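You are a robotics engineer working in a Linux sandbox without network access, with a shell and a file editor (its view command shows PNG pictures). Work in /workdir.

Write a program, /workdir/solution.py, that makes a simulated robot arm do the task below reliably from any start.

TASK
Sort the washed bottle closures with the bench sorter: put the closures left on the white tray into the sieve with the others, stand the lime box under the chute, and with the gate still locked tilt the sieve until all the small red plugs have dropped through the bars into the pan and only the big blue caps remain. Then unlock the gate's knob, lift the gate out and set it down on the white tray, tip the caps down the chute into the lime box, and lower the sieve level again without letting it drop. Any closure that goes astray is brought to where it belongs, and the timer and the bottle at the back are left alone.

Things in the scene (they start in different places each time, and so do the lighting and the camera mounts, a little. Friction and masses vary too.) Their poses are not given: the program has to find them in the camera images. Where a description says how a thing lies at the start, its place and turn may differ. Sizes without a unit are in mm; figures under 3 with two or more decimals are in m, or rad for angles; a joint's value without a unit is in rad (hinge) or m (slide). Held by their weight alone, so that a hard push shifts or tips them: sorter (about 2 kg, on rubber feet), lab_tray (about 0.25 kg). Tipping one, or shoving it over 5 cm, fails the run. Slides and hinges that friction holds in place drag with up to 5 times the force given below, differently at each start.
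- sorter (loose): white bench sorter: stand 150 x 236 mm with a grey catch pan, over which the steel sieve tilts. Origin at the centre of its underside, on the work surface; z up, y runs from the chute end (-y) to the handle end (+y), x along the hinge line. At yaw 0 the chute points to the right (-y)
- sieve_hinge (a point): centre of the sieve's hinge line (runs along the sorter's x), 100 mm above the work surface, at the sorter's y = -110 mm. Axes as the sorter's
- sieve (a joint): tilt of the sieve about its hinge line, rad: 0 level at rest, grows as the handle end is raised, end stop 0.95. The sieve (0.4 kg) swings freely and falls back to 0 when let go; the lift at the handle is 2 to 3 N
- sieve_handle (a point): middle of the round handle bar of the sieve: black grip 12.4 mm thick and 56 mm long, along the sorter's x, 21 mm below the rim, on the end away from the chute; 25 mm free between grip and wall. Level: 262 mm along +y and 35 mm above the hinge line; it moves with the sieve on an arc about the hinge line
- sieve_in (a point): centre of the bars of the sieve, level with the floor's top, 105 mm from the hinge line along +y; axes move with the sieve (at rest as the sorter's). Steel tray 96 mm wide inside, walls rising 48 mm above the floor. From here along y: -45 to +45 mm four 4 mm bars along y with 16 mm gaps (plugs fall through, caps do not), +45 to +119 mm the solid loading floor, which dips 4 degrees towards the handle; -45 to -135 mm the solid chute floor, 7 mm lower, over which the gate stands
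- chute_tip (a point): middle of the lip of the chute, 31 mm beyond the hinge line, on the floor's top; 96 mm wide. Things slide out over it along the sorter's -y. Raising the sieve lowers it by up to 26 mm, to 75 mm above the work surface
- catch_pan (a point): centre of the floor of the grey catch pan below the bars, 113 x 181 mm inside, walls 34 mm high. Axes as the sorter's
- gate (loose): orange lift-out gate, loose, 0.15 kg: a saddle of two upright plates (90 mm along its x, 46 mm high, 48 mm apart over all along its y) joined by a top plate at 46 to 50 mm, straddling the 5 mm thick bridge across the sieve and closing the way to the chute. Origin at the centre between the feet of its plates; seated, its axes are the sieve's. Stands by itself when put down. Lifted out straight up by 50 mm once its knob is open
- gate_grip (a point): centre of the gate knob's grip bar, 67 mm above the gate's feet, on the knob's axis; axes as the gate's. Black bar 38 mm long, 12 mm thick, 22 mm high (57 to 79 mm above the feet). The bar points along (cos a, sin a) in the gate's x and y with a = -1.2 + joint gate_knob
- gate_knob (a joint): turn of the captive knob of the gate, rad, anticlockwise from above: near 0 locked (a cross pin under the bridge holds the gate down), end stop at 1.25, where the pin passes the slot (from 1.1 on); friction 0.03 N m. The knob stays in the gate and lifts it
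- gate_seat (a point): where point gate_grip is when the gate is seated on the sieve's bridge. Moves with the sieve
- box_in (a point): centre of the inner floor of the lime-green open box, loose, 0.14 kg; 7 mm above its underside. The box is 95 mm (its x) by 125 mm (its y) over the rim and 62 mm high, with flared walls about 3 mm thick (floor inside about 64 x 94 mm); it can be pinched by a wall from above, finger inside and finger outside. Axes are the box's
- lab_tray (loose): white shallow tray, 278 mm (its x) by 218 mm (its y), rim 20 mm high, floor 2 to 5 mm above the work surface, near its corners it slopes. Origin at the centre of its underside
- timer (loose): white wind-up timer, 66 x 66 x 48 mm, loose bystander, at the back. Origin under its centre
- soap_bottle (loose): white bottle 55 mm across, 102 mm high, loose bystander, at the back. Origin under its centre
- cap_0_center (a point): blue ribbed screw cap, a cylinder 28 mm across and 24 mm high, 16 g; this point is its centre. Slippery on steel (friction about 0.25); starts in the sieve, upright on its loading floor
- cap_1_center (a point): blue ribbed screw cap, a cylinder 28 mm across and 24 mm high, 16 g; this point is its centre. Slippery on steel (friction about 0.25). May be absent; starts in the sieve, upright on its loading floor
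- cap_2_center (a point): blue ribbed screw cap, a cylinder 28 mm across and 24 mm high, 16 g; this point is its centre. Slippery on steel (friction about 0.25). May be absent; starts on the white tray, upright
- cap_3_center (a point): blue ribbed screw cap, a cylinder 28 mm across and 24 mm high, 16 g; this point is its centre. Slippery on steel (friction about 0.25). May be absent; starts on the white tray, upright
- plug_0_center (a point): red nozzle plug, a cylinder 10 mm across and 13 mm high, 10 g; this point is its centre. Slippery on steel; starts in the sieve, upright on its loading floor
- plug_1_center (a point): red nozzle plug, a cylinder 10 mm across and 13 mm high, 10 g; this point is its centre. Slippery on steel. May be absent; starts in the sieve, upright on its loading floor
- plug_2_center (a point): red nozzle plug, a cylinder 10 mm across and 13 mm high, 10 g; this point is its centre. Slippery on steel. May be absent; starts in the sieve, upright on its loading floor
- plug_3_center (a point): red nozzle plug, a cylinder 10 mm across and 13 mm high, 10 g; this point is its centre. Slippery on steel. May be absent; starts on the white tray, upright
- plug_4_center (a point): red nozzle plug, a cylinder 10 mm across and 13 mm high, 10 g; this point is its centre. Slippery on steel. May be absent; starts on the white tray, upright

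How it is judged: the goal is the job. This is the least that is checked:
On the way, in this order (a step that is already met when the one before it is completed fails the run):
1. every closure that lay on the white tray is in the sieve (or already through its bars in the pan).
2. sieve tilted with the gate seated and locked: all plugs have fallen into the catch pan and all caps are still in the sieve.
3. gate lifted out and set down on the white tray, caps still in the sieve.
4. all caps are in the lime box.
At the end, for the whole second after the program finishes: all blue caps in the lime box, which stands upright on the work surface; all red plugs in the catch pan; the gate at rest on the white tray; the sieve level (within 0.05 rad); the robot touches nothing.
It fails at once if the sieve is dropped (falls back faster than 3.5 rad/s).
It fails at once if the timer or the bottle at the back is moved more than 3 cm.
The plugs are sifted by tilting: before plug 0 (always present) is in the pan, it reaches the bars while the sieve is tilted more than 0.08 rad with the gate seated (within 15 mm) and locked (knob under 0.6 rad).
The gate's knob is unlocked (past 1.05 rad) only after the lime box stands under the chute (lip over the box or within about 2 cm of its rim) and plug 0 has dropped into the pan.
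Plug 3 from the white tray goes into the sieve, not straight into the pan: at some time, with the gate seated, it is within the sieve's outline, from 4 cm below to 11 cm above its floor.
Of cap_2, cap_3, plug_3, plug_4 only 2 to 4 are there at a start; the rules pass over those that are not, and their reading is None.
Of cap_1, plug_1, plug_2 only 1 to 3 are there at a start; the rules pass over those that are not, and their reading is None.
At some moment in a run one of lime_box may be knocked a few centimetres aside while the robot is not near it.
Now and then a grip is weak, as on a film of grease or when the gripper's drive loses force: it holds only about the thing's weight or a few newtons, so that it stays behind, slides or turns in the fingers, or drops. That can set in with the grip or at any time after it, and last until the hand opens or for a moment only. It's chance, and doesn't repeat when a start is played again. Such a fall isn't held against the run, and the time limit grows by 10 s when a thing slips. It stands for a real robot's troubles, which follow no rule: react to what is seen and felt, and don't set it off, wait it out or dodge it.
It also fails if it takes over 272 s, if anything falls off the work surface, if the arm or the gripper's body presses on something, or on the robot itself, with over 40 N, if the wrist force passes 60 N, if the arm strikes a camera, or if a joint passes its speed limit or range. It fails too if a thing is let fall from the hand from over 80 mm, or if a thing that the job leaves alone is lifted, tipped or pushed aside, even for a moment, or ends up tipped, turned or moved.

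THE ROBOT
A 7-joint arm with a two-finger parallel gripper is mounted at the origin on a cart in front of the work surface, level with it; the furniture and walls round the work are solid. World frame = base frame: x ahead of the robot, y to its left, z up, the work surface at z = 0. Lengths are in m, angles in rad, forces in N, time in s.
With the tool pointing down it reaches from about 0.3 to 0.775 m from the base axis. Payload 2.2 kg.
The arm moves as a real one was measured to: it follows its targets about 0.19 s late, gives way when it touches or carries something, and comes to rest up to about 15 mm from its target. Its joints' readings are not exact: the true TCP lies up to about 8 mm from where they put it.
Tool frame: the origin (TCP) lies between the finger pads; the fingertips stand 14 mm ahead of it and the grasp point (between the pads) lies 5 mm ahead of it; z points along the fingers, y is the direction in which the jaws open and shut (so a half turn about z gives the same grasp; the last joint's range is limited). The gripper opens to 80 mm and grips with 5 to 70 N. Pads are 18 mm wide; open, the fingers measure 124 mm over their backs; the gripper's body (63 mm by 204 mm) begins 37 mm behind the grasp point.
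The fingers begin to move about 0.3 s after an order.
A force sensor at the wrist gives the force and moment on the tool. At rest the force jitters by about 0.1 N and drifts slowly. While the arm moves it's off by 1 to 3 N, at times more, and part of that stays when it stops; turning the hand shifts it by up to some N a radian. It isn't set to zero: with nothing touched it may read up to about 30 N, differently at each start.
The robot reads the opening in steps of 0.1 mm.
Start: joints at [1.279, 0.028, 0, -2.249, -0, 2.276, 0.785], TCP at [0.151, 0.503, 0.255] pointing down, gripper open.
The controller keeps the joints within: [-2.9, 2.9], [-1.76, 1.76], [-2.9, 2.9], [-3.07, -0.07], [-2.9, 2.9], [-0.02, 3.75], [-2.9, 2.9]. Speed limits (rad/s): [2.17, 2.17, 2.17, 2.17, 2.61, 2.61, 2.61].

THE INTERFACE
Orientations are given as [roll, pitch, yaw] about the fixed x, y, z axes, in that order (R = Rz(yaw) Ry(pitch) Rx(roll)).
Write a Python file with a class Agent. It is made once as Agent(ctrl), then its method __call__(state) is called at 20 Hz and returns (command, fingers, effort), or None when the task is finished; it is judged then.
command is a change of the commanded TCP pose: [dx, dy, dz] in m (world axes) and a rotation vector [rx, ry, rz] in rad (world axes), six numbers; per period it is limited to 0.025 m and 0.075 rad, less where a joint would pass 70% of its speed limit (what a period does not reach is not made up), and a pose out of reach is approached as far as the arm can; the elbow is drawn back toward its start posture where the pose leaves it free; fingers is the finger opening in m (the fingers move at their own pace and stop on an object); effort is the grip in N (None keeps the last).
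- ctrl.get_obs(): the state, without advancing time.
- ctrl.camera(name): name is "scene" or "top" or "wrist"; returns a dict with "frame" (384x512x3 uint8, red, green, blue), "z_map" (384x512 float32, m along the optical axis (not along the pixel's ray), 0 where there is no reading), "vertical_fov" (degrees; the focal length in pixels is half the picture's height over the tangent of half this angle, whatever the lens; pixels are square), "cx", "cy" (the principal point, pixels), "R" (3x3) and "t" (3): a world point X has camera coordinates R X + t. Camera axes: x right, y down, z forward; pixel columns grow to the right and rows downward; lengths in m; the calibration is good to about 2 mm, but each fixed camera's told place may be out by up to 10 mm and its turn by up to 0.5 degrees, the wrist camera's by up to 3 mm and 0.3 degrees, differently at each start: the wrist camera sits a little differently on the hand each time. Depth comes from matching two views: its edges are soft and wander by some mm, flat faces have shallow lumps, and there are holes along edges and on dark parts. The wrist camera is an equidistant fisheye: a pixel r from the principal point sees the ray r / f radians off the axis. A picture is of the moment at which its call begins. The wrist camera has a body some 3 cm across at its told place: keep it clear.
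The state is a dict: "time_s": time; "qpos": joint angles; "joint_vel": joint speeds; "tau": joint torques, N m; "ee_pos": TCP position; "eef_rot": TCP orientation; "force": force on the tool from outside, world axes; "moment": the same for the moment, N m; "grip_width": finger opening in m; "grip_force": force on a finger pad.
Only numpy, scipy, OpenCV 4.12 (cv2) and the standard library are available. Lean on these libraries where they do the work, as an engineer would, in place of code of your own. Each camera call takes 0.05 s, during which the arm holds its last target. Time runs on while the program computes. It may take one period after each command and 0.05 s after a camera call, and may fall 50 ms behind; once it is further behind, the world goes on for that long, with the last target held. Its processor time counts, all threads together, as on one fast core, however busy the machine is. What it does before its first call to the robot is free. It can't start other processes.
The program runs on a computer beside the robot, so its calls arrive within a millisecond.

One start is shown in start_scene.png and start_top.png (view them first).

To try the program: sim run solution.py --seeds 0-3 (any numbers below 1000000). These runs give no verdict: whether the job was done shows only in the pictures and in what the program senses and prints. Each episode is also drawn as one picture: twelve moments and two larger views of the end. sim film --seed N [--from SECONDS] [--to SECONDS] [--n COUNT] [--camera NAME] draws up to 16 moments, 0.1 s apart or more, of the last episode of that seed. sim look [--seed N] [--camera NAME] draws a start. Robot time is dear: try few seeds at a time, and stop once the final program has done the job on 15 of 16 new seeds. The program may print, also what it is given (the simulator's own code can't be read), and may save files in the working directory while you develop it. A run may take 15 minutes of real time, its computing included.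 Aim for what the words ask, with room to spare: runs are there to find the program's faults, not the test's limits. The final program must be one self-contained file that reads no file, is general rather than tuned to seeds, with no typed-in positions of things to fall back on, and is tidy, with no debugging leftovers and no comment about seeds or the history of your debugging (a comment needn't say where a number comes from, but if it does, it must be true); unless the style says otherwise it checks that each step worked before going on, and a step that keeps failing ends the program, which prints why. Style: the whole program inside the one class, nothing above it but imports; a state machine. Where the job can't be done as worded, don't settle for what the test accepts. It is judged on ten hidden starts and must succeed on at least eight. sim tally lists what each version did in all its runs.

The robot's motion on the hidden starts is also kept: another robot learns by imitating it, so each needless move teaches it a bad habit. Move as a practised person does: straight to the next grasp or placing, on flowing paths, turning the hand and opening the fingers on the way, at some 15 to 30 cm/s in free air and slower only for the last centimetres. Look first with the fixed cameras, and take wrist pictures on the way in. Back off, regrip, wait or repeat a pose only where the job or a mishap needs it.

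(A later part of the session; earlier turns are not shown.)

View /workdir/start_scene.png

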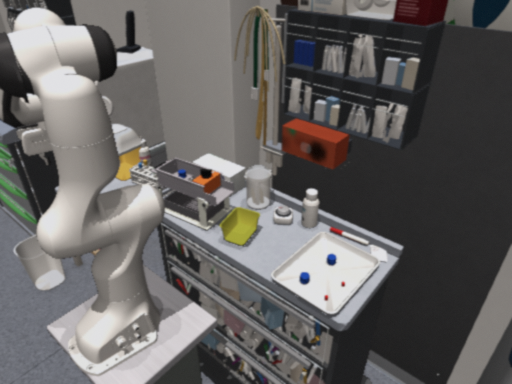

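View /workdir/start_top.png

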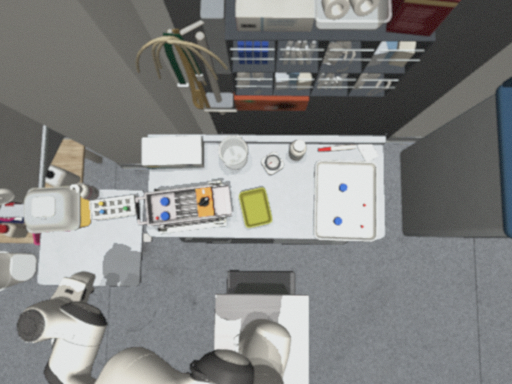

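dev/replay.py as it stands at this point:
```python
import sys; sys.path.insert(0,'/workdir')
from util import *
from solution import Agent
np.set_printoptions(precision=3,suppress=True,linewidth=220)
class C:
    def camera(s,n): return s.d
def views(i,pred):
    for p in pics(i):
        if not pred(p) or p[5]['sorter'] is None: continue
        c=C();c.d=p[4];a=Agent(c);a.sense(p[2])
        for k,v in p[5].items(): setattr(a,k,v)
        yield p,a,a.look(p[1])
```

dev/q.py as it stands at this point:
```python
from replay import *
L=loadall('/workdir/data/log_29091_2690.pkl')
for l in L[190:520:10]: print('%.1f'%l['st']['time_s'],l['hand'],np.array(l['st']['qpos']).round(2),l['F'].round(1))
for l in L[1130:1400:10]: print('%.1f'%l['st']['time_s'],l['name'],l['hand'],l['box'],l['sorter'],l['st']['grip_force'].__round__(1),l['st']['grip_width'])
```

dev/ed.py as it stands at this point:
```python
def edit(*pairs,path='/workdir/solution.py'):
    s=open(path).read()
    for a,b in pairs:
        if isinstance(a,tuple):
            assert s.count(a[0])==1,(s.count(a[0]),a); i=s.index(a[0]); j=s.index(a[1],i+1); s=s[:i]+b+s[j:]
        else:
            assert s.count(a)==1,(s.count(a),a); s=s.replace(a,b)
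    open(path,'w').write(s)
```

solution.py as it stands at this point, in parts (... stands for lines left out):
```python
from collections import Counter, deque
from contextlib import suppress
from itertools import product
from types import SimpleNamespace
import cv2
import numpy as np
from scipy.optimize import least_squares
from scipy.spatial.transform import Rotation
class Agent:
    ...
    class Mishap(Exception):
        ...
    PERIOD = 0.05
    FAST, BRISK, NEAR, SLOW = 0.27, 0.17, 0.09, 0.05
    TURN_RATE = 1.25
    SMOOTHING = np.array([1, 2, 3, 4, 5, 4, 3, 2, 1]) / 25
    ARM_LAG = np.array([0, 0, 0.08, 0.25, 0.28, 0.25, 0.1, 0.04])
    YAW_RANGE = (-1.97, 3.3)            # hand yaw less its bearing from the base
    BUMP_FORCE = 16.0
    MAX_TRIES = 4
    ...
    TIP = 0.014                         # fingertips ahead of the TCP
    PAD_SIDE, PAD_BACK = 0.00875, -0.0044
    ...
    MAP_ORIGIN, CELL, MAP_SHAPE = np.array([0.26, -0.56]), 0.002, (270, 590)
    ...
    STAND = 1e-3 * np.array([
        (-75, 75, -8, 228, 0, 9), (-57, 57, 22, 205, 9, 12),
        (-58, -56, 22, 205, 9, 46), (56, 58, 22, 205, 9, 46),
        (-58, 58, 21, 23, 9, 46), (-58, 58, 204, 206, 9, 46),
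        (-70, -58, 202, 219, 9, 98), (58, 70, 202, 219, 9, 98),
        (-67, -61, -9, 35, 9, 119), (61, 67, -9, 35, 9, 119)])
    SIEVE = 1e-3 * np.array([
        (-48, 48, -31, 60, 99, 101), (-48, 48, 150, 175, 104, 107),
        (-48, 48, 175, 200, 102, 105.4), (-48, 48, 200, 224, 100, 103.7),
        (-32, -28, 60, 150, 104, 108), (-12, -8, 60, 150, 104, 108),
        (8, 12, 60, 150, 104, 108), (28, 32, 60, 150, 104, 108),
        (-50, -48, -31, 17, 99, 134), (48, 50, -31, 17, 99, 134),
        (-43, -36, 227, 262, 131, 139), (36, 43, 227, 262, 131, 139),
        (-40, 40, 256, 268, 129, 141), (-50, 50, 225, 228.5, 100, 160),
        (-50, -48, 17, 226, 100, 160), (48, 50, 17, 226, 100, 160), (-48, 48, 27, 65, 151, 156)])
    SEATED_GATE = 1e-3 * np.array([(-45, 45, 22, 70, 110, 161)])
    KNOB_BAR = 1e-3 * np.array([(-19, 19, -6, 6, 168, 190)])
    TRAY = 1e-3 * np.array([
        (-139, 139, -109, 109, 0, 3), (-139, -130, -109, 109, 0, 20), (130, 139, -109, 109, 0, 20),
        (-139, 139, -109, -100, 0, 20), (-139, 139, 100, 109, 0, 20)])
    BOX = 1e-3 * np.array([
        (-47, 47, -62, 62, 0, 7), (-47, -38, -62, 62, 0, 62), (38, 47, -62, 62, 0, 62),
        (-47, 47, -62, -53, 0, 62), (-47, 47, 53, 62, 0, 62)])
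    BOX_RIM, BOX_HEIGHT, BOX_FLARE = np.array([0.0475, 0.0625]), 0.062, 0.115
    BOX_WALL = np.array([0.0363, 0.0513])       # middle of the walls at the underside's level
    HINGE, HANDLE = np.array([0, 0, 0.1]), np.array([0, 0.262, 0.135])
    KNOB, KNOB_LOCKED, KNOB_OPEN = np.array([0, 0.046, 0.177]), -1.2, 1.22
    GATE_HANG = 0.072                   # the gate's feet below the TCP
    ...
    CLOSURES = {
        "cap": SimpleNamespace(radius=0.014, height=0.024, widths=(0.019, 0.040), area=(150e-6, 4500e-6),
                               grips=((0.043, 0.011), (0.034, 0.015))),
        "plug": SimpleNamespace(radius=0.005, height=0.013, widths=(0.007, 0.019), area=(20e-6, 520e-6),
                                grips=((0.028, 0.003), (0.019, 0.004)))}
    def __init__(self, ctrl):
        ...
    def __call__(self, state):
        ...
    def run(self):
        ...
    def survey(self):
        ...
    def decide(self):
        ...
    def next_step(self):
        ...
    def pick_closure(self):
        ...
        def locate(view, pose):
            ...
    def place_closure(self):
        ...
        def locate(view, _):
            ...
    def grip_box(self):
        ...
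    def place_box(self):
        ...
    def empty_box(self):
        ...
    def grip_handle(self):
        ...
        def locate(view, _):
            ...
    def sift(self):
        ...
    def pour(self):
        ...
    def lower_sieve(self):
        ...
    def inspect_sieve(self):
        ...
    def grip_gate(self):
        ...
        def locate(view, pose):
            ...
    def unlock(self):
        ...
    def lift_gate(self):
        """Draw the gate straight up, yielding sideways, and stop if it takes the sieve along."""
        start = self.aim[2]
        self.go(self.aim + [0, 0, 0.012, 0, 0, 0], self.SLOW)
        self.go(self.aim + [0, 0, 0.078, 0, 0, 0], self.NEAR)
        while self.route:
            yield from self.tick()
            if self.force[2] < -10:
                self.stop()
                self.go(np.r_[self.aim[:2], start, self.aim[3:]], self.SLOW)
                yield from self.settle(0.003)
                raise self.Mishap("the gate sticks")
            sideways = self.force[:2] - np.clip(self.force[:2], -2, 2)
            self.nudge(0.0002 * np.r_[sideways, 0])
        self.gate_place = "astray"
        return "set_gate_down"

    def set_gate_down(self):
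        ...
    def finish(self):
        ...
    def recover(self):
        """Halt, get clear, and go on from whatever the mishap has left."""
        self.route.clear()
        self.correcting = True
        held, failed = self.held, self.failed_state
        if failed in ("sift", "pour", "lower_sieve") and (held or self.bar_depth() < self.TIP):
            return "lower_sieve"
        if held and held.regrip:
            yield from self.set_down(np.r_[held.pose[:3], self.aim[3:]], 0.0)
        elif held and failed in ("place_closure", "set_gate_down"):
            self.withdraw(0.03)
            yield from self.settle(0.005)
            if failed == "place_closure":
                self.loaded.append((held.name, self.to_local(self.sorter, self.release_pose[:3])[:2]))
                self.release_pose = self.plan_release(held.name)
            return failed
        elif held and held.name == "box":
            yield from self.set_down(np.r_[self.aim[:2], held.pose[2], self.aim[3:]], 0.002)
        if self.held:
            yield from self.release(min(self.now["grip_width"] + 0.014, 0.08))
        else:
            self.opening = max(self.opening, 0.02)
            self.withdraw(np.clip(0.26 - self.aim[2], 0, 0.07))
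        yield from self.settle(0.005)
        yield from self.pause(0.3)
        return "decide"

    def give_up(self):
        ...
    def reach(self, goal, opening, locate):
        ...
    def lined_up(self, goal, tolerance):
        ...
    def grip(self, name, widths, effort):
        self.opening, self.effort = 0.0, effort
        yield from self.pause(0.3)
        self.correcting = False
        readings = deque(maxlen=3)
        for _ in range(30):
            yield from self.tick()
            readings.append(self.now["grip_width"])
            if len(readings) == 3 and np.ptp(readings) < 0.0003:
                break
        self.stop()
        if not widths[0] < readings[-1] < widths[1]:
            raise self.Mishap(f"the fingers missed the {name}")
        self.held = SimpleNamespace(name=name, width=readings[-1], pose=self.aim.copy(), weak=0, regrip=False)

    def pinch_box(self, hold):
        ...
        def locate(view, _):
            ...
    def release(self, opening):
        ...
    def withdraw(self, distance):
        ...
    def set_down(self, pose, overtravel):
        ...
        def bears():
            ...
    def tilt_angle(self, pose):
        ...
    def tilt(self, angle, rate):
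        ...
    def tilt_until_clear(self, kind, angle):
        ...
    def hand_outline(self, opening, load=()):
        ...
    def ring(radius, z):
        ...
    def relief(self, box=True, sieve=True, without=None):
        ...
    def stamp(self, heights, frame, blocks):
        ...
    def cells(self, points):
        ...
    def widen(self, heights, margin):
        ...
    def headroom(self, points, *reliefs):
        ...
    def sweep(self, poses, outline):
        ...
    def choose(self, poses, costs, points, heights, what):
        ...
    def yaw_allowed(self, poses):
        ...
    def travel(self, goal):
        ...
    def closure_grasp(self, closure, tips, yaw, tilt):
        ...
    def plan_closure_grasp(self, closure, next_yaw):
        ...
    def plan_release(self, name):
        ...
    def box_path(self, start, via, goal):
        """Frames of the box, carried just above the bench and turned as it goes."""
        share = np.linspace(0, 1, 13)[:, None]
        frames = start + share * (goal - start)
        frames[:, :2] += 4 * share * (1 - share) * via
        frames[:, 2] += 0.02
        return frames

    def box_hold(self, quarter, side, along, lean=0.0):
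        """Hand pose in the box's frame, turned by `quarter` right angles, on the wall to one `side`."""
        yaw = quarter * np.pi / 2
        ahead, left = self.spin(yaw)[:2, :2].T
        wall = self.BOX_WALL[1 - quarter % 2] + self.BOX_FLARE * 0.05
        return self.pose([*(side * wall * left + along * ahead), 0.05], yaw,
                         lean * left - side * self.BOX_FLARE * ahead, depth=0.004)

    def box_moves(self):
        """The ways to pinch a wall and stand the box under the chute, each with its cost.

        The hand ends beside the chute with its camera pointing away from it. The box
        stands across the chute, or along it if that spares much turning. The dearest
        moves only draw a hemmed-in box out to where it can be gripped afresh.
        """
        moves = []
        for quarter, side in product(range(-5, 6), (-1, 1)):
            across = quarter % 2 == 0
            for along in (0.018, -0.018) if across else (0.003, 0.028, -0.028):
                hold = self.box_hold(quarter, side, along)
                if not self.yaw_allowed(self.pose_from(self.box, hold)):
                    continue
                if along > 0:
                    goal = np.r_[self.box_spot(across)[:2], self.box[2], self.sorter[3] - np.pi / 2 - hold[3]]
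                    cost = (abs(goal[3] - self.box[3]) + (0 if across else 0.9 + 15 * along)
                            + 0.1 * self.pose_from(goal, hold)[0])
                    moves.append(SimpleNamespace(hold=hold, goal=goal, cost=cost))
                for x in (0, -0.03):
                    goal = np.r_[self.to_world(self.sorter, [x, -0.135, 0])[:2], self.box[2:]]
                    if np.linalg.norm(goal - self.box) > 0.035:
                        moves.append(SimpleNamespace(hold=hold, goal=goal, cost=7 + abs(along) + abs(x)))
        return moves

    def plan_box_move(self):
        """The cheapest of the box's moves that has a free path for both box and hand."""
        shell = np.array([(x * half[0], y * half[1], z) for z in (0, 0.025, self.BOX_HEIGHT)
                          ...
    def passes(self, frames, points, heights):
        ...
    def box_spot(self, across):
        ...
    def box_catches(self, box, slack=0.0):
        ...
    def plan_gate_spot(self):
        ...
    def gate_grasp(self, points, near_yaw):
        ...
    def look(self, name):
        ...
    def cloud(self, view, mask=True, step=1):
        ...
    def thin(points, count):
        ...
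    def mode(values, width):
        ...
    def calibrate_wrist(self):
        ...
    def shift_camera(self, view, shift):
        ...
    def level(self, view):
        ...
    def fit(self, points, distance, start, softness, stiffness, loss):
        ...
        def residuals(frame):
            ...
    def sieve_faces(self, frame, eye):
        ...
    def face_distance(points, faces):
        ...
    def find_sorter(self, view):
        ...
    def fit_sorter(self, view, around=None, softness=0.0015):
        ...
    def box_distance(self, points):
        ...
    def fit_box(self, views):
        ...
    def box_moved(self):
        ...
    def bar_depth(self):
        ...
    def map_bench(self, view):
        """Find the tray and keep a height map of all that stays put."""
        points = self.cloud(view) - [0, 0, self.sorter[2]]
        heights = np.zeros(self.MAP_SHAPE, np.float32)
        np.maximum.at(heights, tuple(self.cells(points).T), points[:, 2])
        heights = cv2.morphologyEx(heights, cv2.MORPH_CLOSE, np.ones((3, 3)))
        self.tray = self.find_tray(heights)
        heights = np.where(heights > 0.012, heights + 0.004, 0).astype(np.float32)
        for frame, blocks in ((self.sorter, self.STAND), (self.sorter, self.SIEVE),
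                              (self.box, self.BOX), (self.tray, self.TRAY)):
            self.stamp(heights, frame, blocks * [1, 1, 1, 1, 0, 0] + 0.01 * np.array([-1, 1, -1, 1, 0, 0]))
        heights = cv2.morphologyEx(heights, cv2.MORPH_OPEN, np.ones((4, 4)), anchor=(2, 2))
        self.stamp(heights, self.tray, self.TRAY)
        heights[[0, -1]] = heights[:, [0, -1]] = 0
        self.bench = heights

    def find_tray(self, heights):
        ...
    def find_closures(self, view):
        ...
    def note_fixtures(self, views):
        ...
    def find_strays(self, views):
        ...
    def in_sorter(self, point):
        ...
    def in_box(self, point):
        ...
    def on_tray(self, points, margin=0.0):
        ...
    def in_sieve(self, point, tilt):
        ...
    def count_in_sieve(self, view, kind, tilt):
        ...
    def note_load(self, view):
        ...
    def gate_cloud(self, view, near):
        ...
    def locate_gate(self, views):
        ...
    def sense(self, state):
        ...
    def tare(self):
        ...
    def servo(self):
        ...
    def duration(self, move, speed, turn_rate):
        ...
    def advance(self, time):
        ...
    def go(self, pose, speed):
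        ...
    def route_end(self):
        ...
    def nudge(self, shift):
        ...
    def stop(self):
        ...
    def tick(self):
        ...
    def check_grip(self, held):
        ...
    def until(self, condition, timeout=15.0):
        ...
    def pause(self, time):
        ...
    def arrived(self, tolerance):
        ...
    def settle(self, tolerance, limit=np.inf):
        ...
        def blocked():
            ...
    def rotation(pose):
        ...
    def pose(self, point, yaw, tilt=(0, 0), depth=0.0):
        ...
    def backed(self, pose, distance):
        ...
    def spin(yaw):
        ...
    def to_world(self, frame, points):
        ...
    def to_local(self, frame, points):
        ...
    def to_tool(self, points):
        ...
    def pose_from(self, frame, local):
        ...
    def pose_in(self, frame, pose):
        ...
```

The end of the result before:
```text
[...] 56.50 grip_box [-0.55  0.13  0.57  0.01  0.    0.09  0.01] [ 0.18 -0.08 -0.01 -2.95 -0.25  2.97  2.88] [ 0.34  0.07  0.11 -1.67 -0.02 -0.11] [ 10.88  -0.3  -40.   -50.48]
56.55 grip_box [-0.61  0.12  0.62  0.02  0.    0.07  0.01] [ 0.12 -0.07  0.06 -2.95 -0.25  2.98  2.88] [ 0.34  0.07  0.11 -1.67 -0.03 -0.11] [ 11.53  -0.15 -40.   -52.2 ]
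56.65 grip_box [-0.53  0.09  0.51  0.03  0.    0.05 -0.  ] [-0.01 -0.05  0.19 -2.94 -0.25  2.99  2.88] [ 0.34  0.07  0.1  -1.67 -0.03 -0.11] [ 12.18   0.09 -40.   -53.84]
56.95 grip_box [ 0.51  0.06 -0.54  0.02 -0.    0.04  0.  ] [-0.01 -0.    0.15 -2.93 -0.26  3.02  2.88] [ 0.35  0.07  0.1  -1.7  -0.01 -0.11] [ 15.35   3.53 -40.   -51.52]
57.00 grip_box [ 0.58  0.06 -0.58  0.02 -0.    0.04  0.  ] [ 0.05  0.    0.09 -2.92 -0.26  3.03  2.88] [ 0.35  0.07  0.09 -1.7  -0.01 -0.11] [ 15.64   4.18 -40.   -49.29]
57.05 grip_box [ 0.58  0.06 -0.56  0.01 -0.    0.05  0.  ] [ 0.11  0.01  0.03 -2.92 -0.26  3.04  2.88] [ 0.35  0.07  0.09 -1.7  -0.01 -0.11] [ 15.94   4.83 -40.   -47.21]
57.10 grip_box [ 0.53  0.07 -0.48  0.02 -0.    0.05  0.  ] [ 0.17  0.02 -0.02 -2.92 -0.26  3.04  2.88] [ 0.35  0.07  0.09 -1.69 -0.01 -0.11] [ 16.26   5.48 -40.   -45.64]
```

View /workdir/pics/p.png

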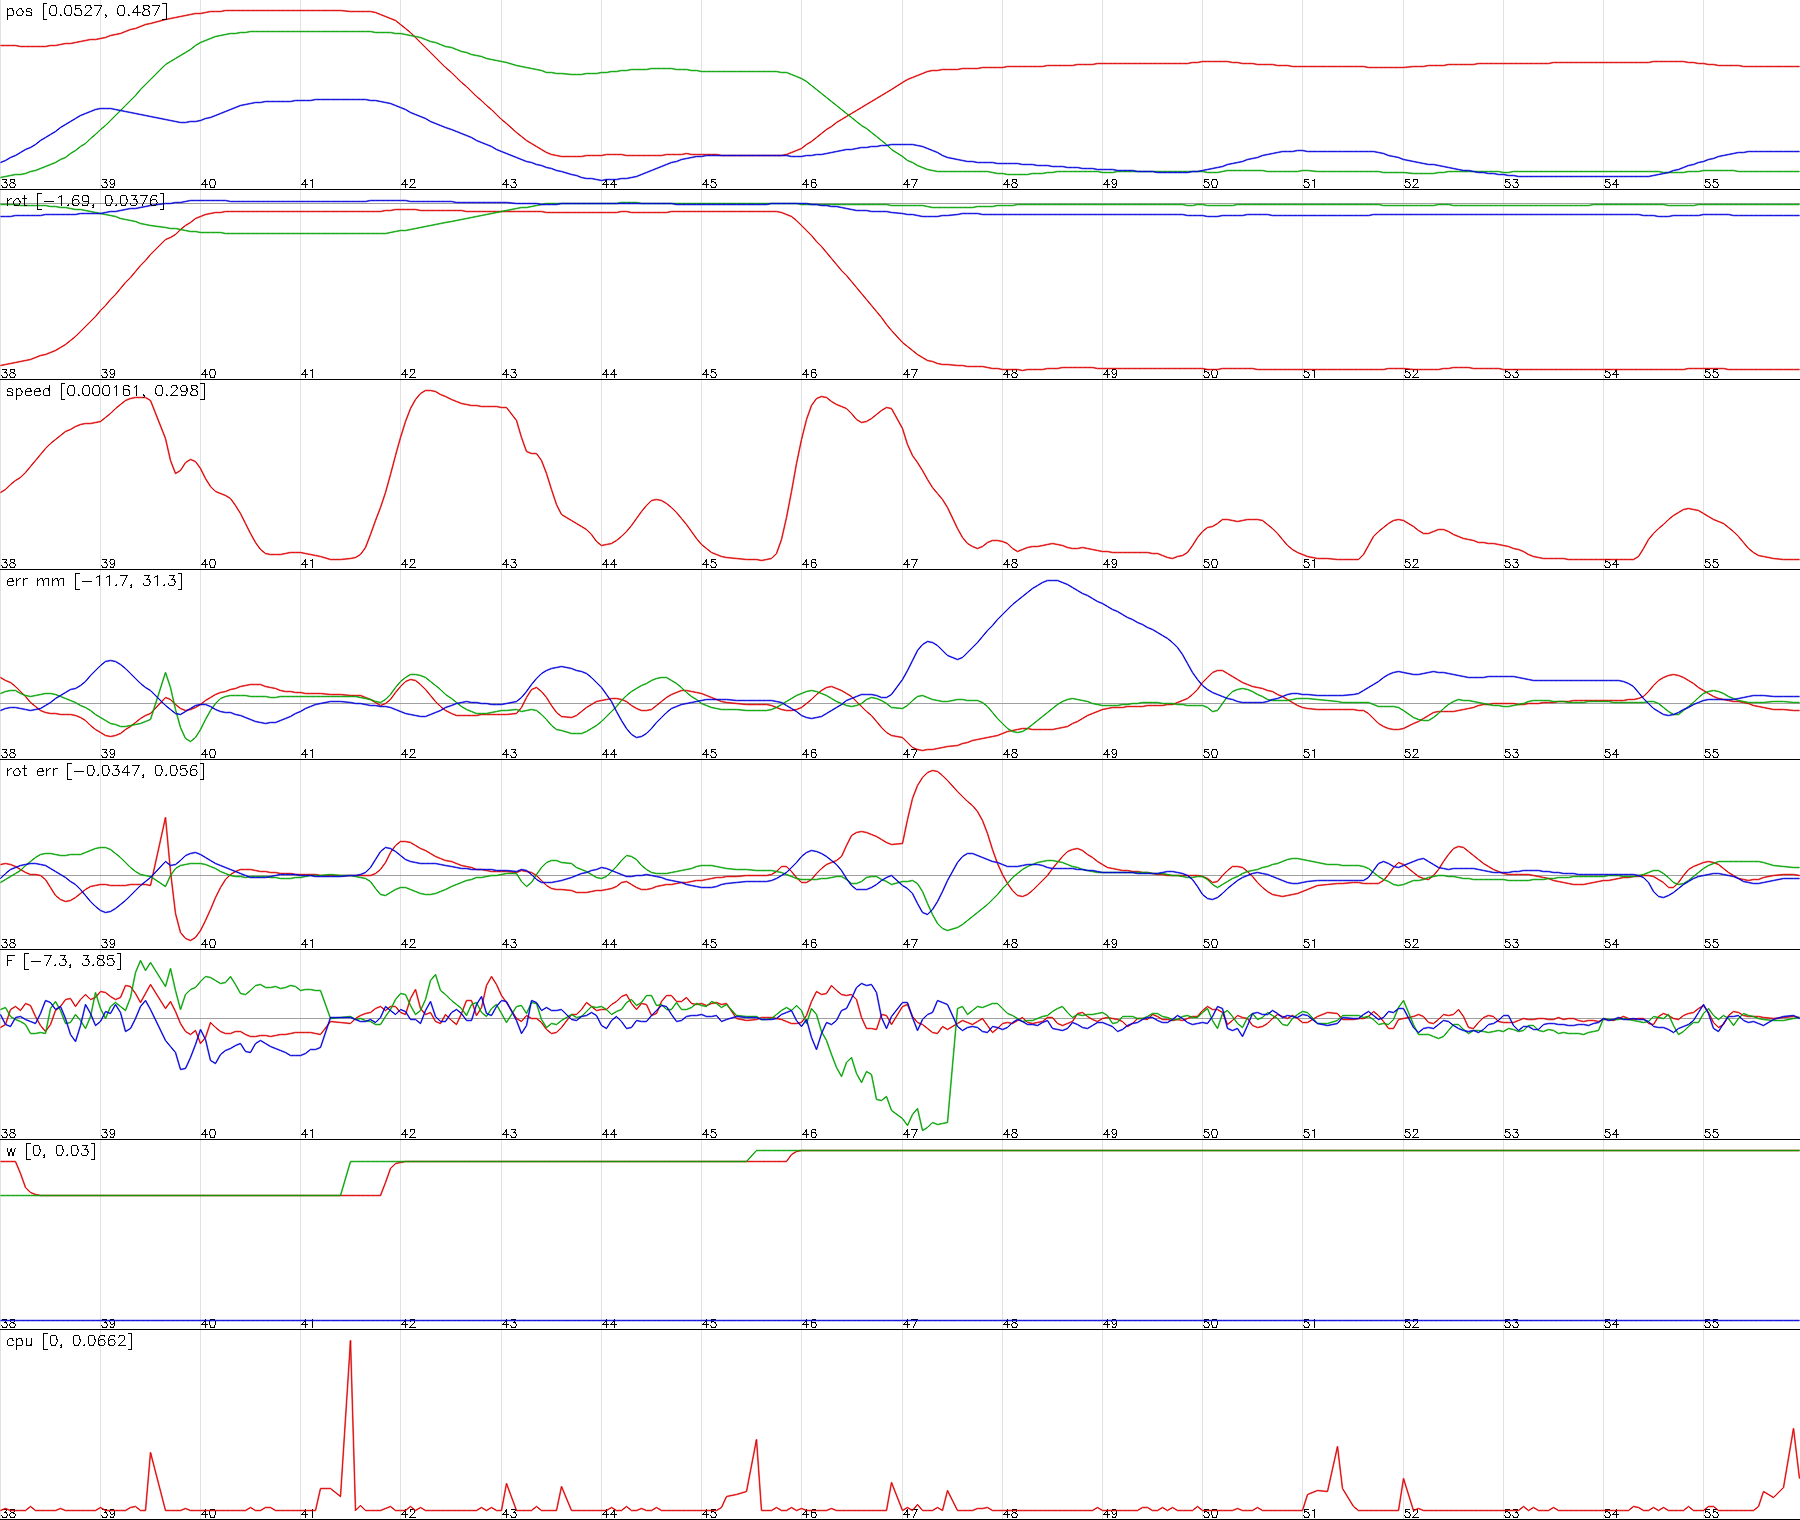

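```bash
cd /workdir/dev; cat > q.py <<'E'
from replay import *
ims=[]
for p,a,v in views('30081_3034',lambda p:41<p[2]['time_s']<41.6 and p[3]=='decide'):
    im=p[4]['frame'].copy()
    for c in a.find_closures(v):
        if not a.in_sorter(c.at):
            print(p[1],c.kind,c.at); cv2.circle(im,tuple(proj(p[4],c.at,p[1]=='wrist').astype(int).tolist()),12,(0,255,0),1)
    ims.append(im)
save('w',np.hstack(ims))
E
OPENBLAS_NUM_THREADS=1 python3 q.py
cat > ik.py <<'E'
import sys; sys.path.insert(0,'/workdir')
import numpy as np
from solution import Agent
from scipy.spatial.transform import Rotation as Ro
DH=[(0,.333,0),(0,0,-np.pi/2),(0,.316,np.pi/2),(.0825,0,np.pi/2),(-.0825,.384,-np.pi/2),(0,0,np.pi/2),(.088,0,np.pi/2)]
q0=np.array([1.279,0.028,0,-2.249,0,2.276,.785])
def fk(q):
    T=np.eye(4);Z=[];P=[]
    for (a,d,al),t in zip(DH,q):
        c,s,ca,sa=np.cos(t),np.sin(t),np.cos(al),np.sin(al)
        T=T@np.array([[c,-s,0,a],[s*ca,c*ca,-sa,-d*sa],[s*sa,c*sa,ca,d*ca],[0,0,0,1]]);Z.append(T[:3,2]);P.append(T[:3,3])
    p=T[:3,3]+T[:3,2]*.2104;R=T[:3,:3]@Ro.from_euler('z',-np.pi/4).as_matrix()
    return p,R,np.array([np.r_[np.cross(z,p-o),z] for z,o in zip(Z,P)]).T
def ik(pose,q=None):
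    b=np.arctan2(pose[1],pose[0]); q=np.array([b,0,0,-2.6,0,2.6,.785+b-pose[3]]) if q is None else q.copy()
    Rt=Agent.rotation(np.array(pose))
    for i in range(80):
        p,R,J=fk(q);e=np.r_[pose[:3]-p,Ro.from_matrix(Rt@R.T).as_rotvec()]
        Ji=J.T@np.linalg.inv(J@J.T+1e-4*np.eye(6)); dq=Ji@e; dq[2]+=0; n=np.eye(7)-np.linalg.pinv(J)@J
        dq+=n@np.r_[0,0,-q[2]*.1,0,0,0,0]; q+=dq/max(1,abs(dq).max()/.15)
    return q,np.linalg.svd(J)[1][-1],np.linalg.norm(e)
if __name__=='__main__':
    np.set_printoptions(precision=2,suppress=True,linewidth=200)
    print(fk(q0)[0])
    for x,y,z,yaw in((.34,.07,.09,-1.69),(.34,.07,.054,-1.69),(.34,.12,.054,-1.65),(.395,.1,.054,-1.67),(.395,-.03,.054,-1.67),(.34,-.03,.054,-1.8),(.37,.05,.054,-1.4)):
        for lean in(0,.1,.2,.3):
            ah=np.array([np.cos(yaw),np.sin(yaw)]);le=np.array([-ah[1],ah[0]])
            print(x,y,z,yaw,lean,*ik(np.r_[x,y,z,yaw,lean*le+.115*ah]))
E
python3 ik.py; cat mc.py
```

View /workdir/pics/w.png

```text
wrist cap [0.435 0.525 0.092]
top plug [0.757 0.037 0.294]
top plug [0.45  0.838 0.073]
scene cap [0.664 2.21  0.13 ]
scene cap [ 0.394 -0.762  0.169]
scene cap [ 0.361 -0.77   0.169]
scene cap [ 0.438 -0.758  0.169]
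scene plug [0.553 1.948 0.089]
scene plug [0.784 0.047 0.303]
scene plug [0.887 0.142 0.241]
scene plug [0.772 0.022 0.309]
scene plug [0.765 0.    0.314]
scene plug [0.863 0.158 0.23 ]
scene plug [ 0.76  -0.016  0.316]
scene plug [ 0.765 -0.041  0.314]
scene plug [ 0.766 -0.091  0.314]
scene plug [ 0.772 -0.1    0.311]
scene plug [ 0.782 -0.108  0.306]
scene plug [ 0.774 -0.125  0.31 ]
scene plug [ 0.767 -0.14   0.313]
scene plug [ 0.766 -0.153  0.314]
scene plug [ 0.86  -0.123  0.251]
scene plug [0.75  0.082 0.197]
scene plug [ 0.747 -0.01   0.235]
scene plug [ 0.855 -0.125  0.223]
scene plug [ 0.865 -0.122  0.207]
scene plug [0.755 0.085 0.178]
scene plug [ 0.74  -0.028  0.221]
scene plug [ 0.856 -0.125  0.189]
scene plug [0.483 0.57  0.087]
scene plug [ 0.866 -0.119  0.165]
scene plug [0.116 0.331 0.006]
[0.15 0.5  0.25]
0.34 0.07 0.09 -1.69 0 [ 0.14 -0.01  0.   -2.94 -0.31  3.04  2.92] 0.059762540455611 4.848206502272965e-14
0.34 0.07 0.09 -1.69 0.1 [ 0.32  0.   -0.   -2.93  0.62  3.07  2.19] 0.03870207365191762 1.2576313400768096e-14
0.34 0.07 0.09 -1.69 0.2 [ 0.35  0.01 -0.   -2.87  1.12  3.    1.72] 0.05027269600877923 1.166708636577722e-13
0.34 0.07 0.09 -1.69 0.3 [ 0.31  0.01 -0.   -2.85  1.34  2.91  1.48] 0.06687503732853066 5.299534835787057e-12
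0.34 0.07 0.054 -1.69 0 [ 0.37  0.17 -0.27 -2.9  -0.48  3.18  3.07] 0.059733711975516364 2.6188361542976747e-07
0.34 0.07 0.054 -1.69 0.1 [ 0.06  0.2   0.35 -2.82  1.12  3.18  1.75] 0.03208245711643984 2.4857182054085087e-05
0.34 0.07 0.054 -1.69 0.2 [ 0.37  0.18  0.01 -2.76  1.55  3.02  1.32] 0.05473939941763328 3.8436491405531974e-08
0.34 0.07 0.054 -1.69 0.3 [ 0.31  0.17  0.01 -2.75  1.64  2.92  1.18] 0.07391141753001736 9.586124490380783e-09
0.34 0.12 0.054 -1.65 0 [ 0.36  0.18 -0.15 -2.84 -0.67  3.13  3.32] 0.052271700447298966 1.412811732507949e-06
0.34 0.12 0.054 -1.65 0.1 [ 0.04  0.19  0.3  -2.9   0.14  3.23  2.63] 0.07839347876750055 1.2537477963767534e-06
0.34 0.12 0.054 -1.65 0.2 [ 0.51  0.21  0.02 -2.72  1.55  3.05  1.42] 0.0526662210695048 9.581791086568809e-08
0.34 0.12 0.054 -1.65 0.3 [ 0.46  0.19  0.01 -2.71  1.69  2.95  1.23] 0.07239608853475228 2.141441875078783e-08
0.395 0.1 0.054 -1.67 0 [ 0.26  0.24 -0.06 -2.73 -0.33  3.08  2.98] 0.104609045989468 1.314163763615004e-07
0.395 0.1 0.054 -1.67 0.1 [ 0.19  0.25  0.15 -2.73  0.52  3.13  2.26] 0.08122590035059221 6.856899623795581e-07
0.395 0.1 0.054 -1.67 0.2 [ 0.36  0.26  0.03 -2.64  1.23  3.02  1.63] 0.06475119651102125 4.3842269116864923e-07
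0.395 0.1 0.054 -1.67 0.3 [ 0.33  0.26  0.01 -2.62  1.43  2.92  1.4 ] 0.08272457281409225 7.603222689137796e-08
0.395 -0.03 0.054 -1.67 0 [-0.07  0.23 -0.01 -2.78 -0.02  3.12  2.4 ] 0.11692580284955223 2.9573236572804484e-10
0.395 -0.03 0.054 -1.67 0.1 [-0.01  0.24  0.05 -2.72  0.84  3.05  1.66] 0.06649899456591025 6.728810005758728e-07
0.395 -0.03 0.054 -1.67 0.2 [ 0.01  0.23  0.01 -2.67  1.09  2.94  1.4 ] 0.08074845140893447 7.766604619135267e-08
0.395 -0.03 0.054 -1.67 0.3 [-0.04  0.23  0.01 -2.65  1.19  2.83  1.27] 0.10090939372181469 2.4231028909500237e-08
0.34 -0.03 0.054 -1.8 0 [ 0.04  0.15 -0.12 -2.94 -0.03  3.21  2.53] 0.07568531592546628 1.5727626714077164e-07
0.34 -0.03 0.054 -1.8 0.1 [ 0.1   0.18  0.03 -2.81  1.29  3.09  1.43] 0.04050160952746917 2.2398062886808685e-07
0.34 -0.03 0.054 -1.8 0.2 [ 0.06  0.16  0.01 -2.79  1.43  2.98  1.24] 0.05971518016209162 1.7956467310742086e-08
0.34 -0.03 0.054 -1.8 0.3 [-0.01  0.15  0.   -2.78  1.47  2.88  1.14] 0.07861577247703118 4.65732970561547e-09
0.37 0.05 0.054 -1.4 0 [ 0.12  0.2   0.02 -2.85  0.04  3.16  2.29] 0.09955550107682906 2.3396579226414226e-10
0.37 0.05 0.054 -1.4 0.1 [ 0.25  0.21  0.03 -2.76  0.99  3.05  1.48] 0.05630086731937142 3.2034117079525894e-07
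0.37 0.05 0.054 -1.4 0.2 [ 0.23  0.2   0.01 -2.73  1.15  2.93  1.3 ] 0.07543882284697628 3.474204476040969e-08
0.37 0.05 0.054 -1.4 0.3 [ 0.17  0.19  0.01 -2.71  1.2   2.82  1.2 ] 0.09632572122796243 1.0868975082013565e-08
from off import *
import collections,glob
rng=np.random.default_rng(1)
D=[load(f'../data/start{k}.pkl') for k in range(8)]
for i in sorted(glob.glob('../data/269*')):
    P=pics(i.split('/')[-1]);D.append(dict(st=P[0][2],wrist=P[0][4],top=P[1][4],scene=P[2][4]))
cnt=collections.Counter();bad=[];ts=[]
sh=np.array([(x*.044,y*.059,.04) for x in np.linspace(-1,1,11) for y in np.linspace(-1,1,11)]+[(x*.037,y*.052,.004) for x in np.linspace(-1,1,11) for y in np.linspace(-1,1,11)])
def kind(a):
    t=time.process_time()
    try: m=a.plan_box_move()
    except a.Mishap: return 'fail'
    ts.append(time.process_time()-t)
    if m.cost>=7:
        b=a.box;a.box=m.goal
        try: r='two' if a.plan_box_move().cost<7 else 'fail2'
        except a.Mishap: r='fail2'
        a.box=b;return r
    return 'across' if abs(np.sin(m.goal[3]-a.sorter[3]))>.7 else 'along'
for k,d in enumerate(D):
    a,c,fx,s0,seen=setup(d);a.strays=[];print(k,kind(a),end='; ');low=a.widen(a.relief(box=False,sieve=False),.004)
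    for mode in('start','knock'):
      n=0
      for _ in range(2000):
        if n>=30: break
        if mode=='start': a.box=np.r_[rng.uniform(.41,.54),rng.uniform(-.11,.04),a.sorter[2],rng.uniform(-1.57,1.57)]
        else:
            ac=rng.random()<.7;an=rng.uniform(0,6.28);a.box=np.r_[a.box_spot(ac)+rng.uniform(.025,.05)*np.r_[np.cos(an),np.sin(an),0],a.sorter[3]+ac*np.pi/2+rng.uniform(-.2,.2)]
        if not a.passes([a.box],sh,low): continue
        n+=1;r=kind(a);cnt[mode,r]+=1
        if r.startswith('fail'): bad.append(cv2.resize(hm(a.relief())[::-1,::-1][40:240,170:420],None,fx=1.5,fy=1.5))
print('\n',sorted(cnt.items()),np.percentile(ts,[50,95,100]))
bad=bad[::max(1,len(bad)//15)][:15]
if bad:
    while len(bad)%5: bad.append(bad[0]*0)
    save('H',np.vstack([np.hstack(bad[i:i+5]) for i in range(0,len(bad),5)]))
```

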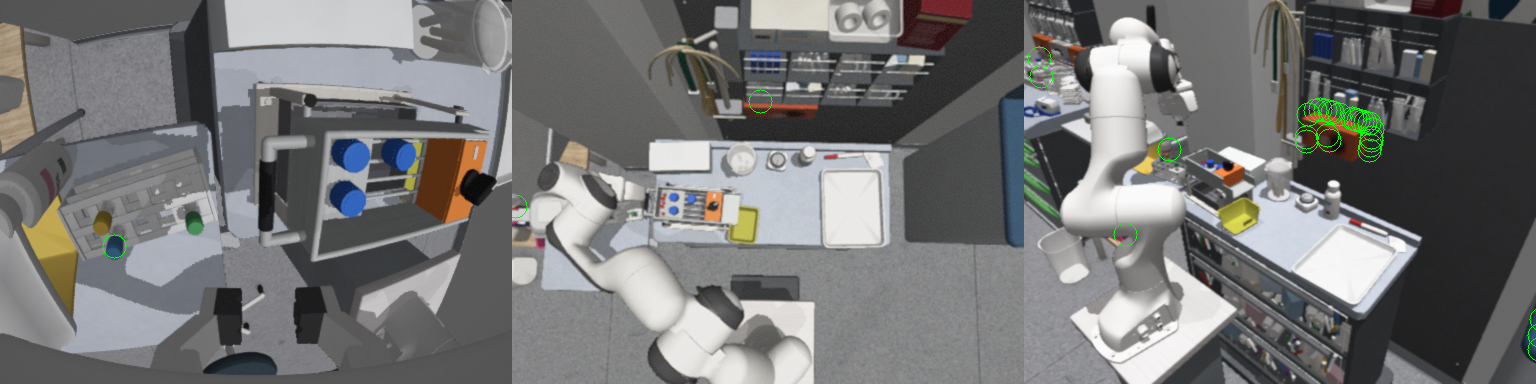

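```bash
cd /workdir/dev; python3 - <<'E'
from ed import edit
edit(
("def box_hold(self, quarter, side, along, lean=0.0):\n        \"\"\"Hand pose in the box's frame, turned by `quarter` right angles, on the wall to one `side`.\"\"\"",
 "def box_hold(self, quarter, side, along, lean=0.25):\n        \"\"\"Hand pose in the box's frame, turned by `quarter` right angles, on the wall to one `side`.\n\n        The lean about the jaws' axis keeps the wrist off its singularity near the base.\n        \"\"\""),
("""                    moves.append(SimpleNamespace(hold=hold, goal=goal, cost=7 + abs(along) + abs(x)))
        return moves
""","""                    moves.append(SimpleNamespace(hold=hold, goal=goal, cost=7 + abs(along) + abs(x)))
        if self.tries["grip_box", "mishap"] > 1 and self.box_plan:
            for move in moves:
                move.cost += 5 * np.allclose(move.hold, self.box_plan.hold)
        return moves
"""),
("""        yield from self.pause(0.3)
        return "decide"
""","""        self.stop()
        yield from self.pause(0.3)
        return "decide"
"""),
("""        heights = cv2.morphologyEx(heights, cv2.MORPH_CLOSE, np.ones((3, 3)))
""","""        heights = cv2.morphologyEx(heights, cv2.MORPH_CLOSE, np.ones((3, 3)))
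        surface = self.cells(points[abs(points[:, 2]) < 0.004])
        self.surface = np.percentile(surface, (0.1, 99.9), axis=0)
"""),
)
E
cat off.py; cat > q.py <<'E'
from off import *
ims=[]
for k in range(6):
    a,c,fx,s0,seen=setup(load(f'../data/start{k}.pkl'))
    P=a.cloud(fx[0])-[0,0,a.sorter[2]]
    m=np.zeros(a.MAP_SHAPE,np.uint8); m[tuple(a.cells(P[abs(P[:,2])<.005]).T)]=255
    m2=cv2.morphologyEx(cv2.morphologyEx(m,cv2.MORPH_CLOSE,np.ones((3,3))),cv2.MORPH_OPEN,np.ones((7,7)))
    h=m*0; cv2.fillConvexPoly(h,cv2.convexHull(cv2.findNonZero(m2)),255)
    ims.append(np.dstack([m,m2,np.maximum(h//2,a.fixtures*np.uint8(255))])[::-1,::-1])
save('w',np.vstack([np.hstack(ims[:3]),np.hstack(ims[3:])]))
E
OPENBLAS_NUM_THREADS=1 python3 q.py;  OPENBLAS_NUM_THREADS=1 python3 mc.py
```

View /workdir/pics/w.png

```text
import sys,time; sys.path.insert(0,'/workdir')
from util import *
from solution import Agent
np.set_printoptions(precision=4,suppress=True,linewidth=200)
class C:
    def camera(s,n): return s.d[n]
def tm(n,f,*a,**k):
    t=time.process_time(); r=f(*a,**k); T[n]=round((time.process_time()-t)*1e3); return r
cv2.setNumThreads(1)
def setup(d):
    c=C();c.d=d;a=Agent(c);a.sense(d['st']);a.calibrate_wrist()
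    fx=[a.level(tm('look',a.look,n)) for n in('top','scene')]
    a.sorter=tm('find',a.find_sorter,fx[0]); s0=a.sorter
    seen=[tm('fit',a.fit_sorter,v,softness=.005) for v in fx]
    a.sorter=seen[0]; a.shift_camera(fx[1],seen[0][:3]-seen[1][:3])
    a.box=tm('box',a.fit_box,fx); tm('map',a.map_bench,fx[0])
    cl=[x for v in fx for x in tm('cl',a.find_closures,v)]
    a.note_fixtures(fx)
    a.strays=a.find_strays(fx); a.note_load(fx[0])
    return a,c,fx,s0,seen
T={}
if __name__=='__main__':
  ims=[]
  for k in range(8):
    d=load(f'../data/start{k}.pkl'); a,c,fx,s0,seen=setup(d)
    print(k,'wrist',a.camera_shift['wrist']*1e3,'sorter',s0,seen,'\n  box',a.box,a.fit_box(fx[:1]),a.fit_box(fx[1:]),'tray',a.tray)
    print('  strays',[(s.kind,s.at.round(3)) for s in a.strays],'\n  fix',len(a.fixtures),len(a.loaded))
    try:
        for s in a.strays:
            r=tm('rel',a.plan_release,s.kind); g=tm('gr',a.plan_closure_grasp,s,r[3]); l=a.pose_in(a.sorter,r); print('   ',s.kind,l[:4],g[3:]); a.loaded.append((s.kind,l[:2]))
        p=tm('pb',a.plan_box_move); print('   boxplan',p)
    except a.Mishap as m: print('   MISHAP',m)
    tm('trav',a.travel,g)
    print(T)
    ims.append(cv2.resize(hm(a.relief())[::-1,::-1],None,fx=1.5,fy=1.5,interpolation=0))
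  save('H',np.vstack([np.hstack(ims[i:i+2]) for i in range(0,8,2)]))
  a,c,fx,s0,seen=setup(load('../data/start3.pkl'))
  log,pics=load('../data/ex1.pkl')
  for k in 'eeabcdfe':
    c.d=pics[k];a.sense(c.d['st']);v=a.look('wrist');a.sorter=tm('fs',a.fit_sorter,v,around=None if k in'ea' else a.HANDLE if k=='d' else a.KNOB);print(k,a.sorter,T['fs'],[(x.kind,a.to_local(a.sorter,x.at).round(3)) for x in a.find_closures(v)][:5])
    if k in 'bc':
        g,w=a.gate_grasp(a.gate_cloud(v,a.to_world(a.sorter,a.KNOB)),-.6);print('  knob',a.pose_in(a.sorter,g),w)
    if k=='d':
        P=a.to_local(a.sorter,a.cloud(v));P=P[abs(P[:,0])<.025];i1=scat(P[:,1],P[:,2],P*0,.2,.29,.09,.17,9000)
    if k=='b':
        P=a.to_local(a.sorter,a.cloud(v));P=P[abs(P[:,0])<.025];i2=scat(P[:,1],P[:,2],P*0,0,.09,.12,.2,9000)
    if k=='f': print('  box',a.box,a.fit_box([v]))
  save('g',np.hstack([i1[:715],i2[:715]]))
  c.d=pics['g'];a.sense(c.d['st']);v=a.look('wrist');P=a.to_local(a.tray,a.cloud(v));P=P[abs(P[:,0])<.02]
  for y in np.r_[-.115:-.085:.003,.085:.116:.003]:
    m=abs(P[:,1]-y)<.0015; print('%.0f:%.0f'%(y*1e3,np.median(P[m,2])*1e3 if m.any() else -1),end=' ')
0 across; 1 across; 2 across; 3 along; 4 across; 5 across; 6 across; 7 across; 8 across; 9 across; 10 along; 11 along; 
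 [(('knock', 'across'), 251), (('knock', 'along'), 109), (('start', 'across'), 201), (('start', 'along'), 159)] [0.0107 0.0114 0.0124]
```

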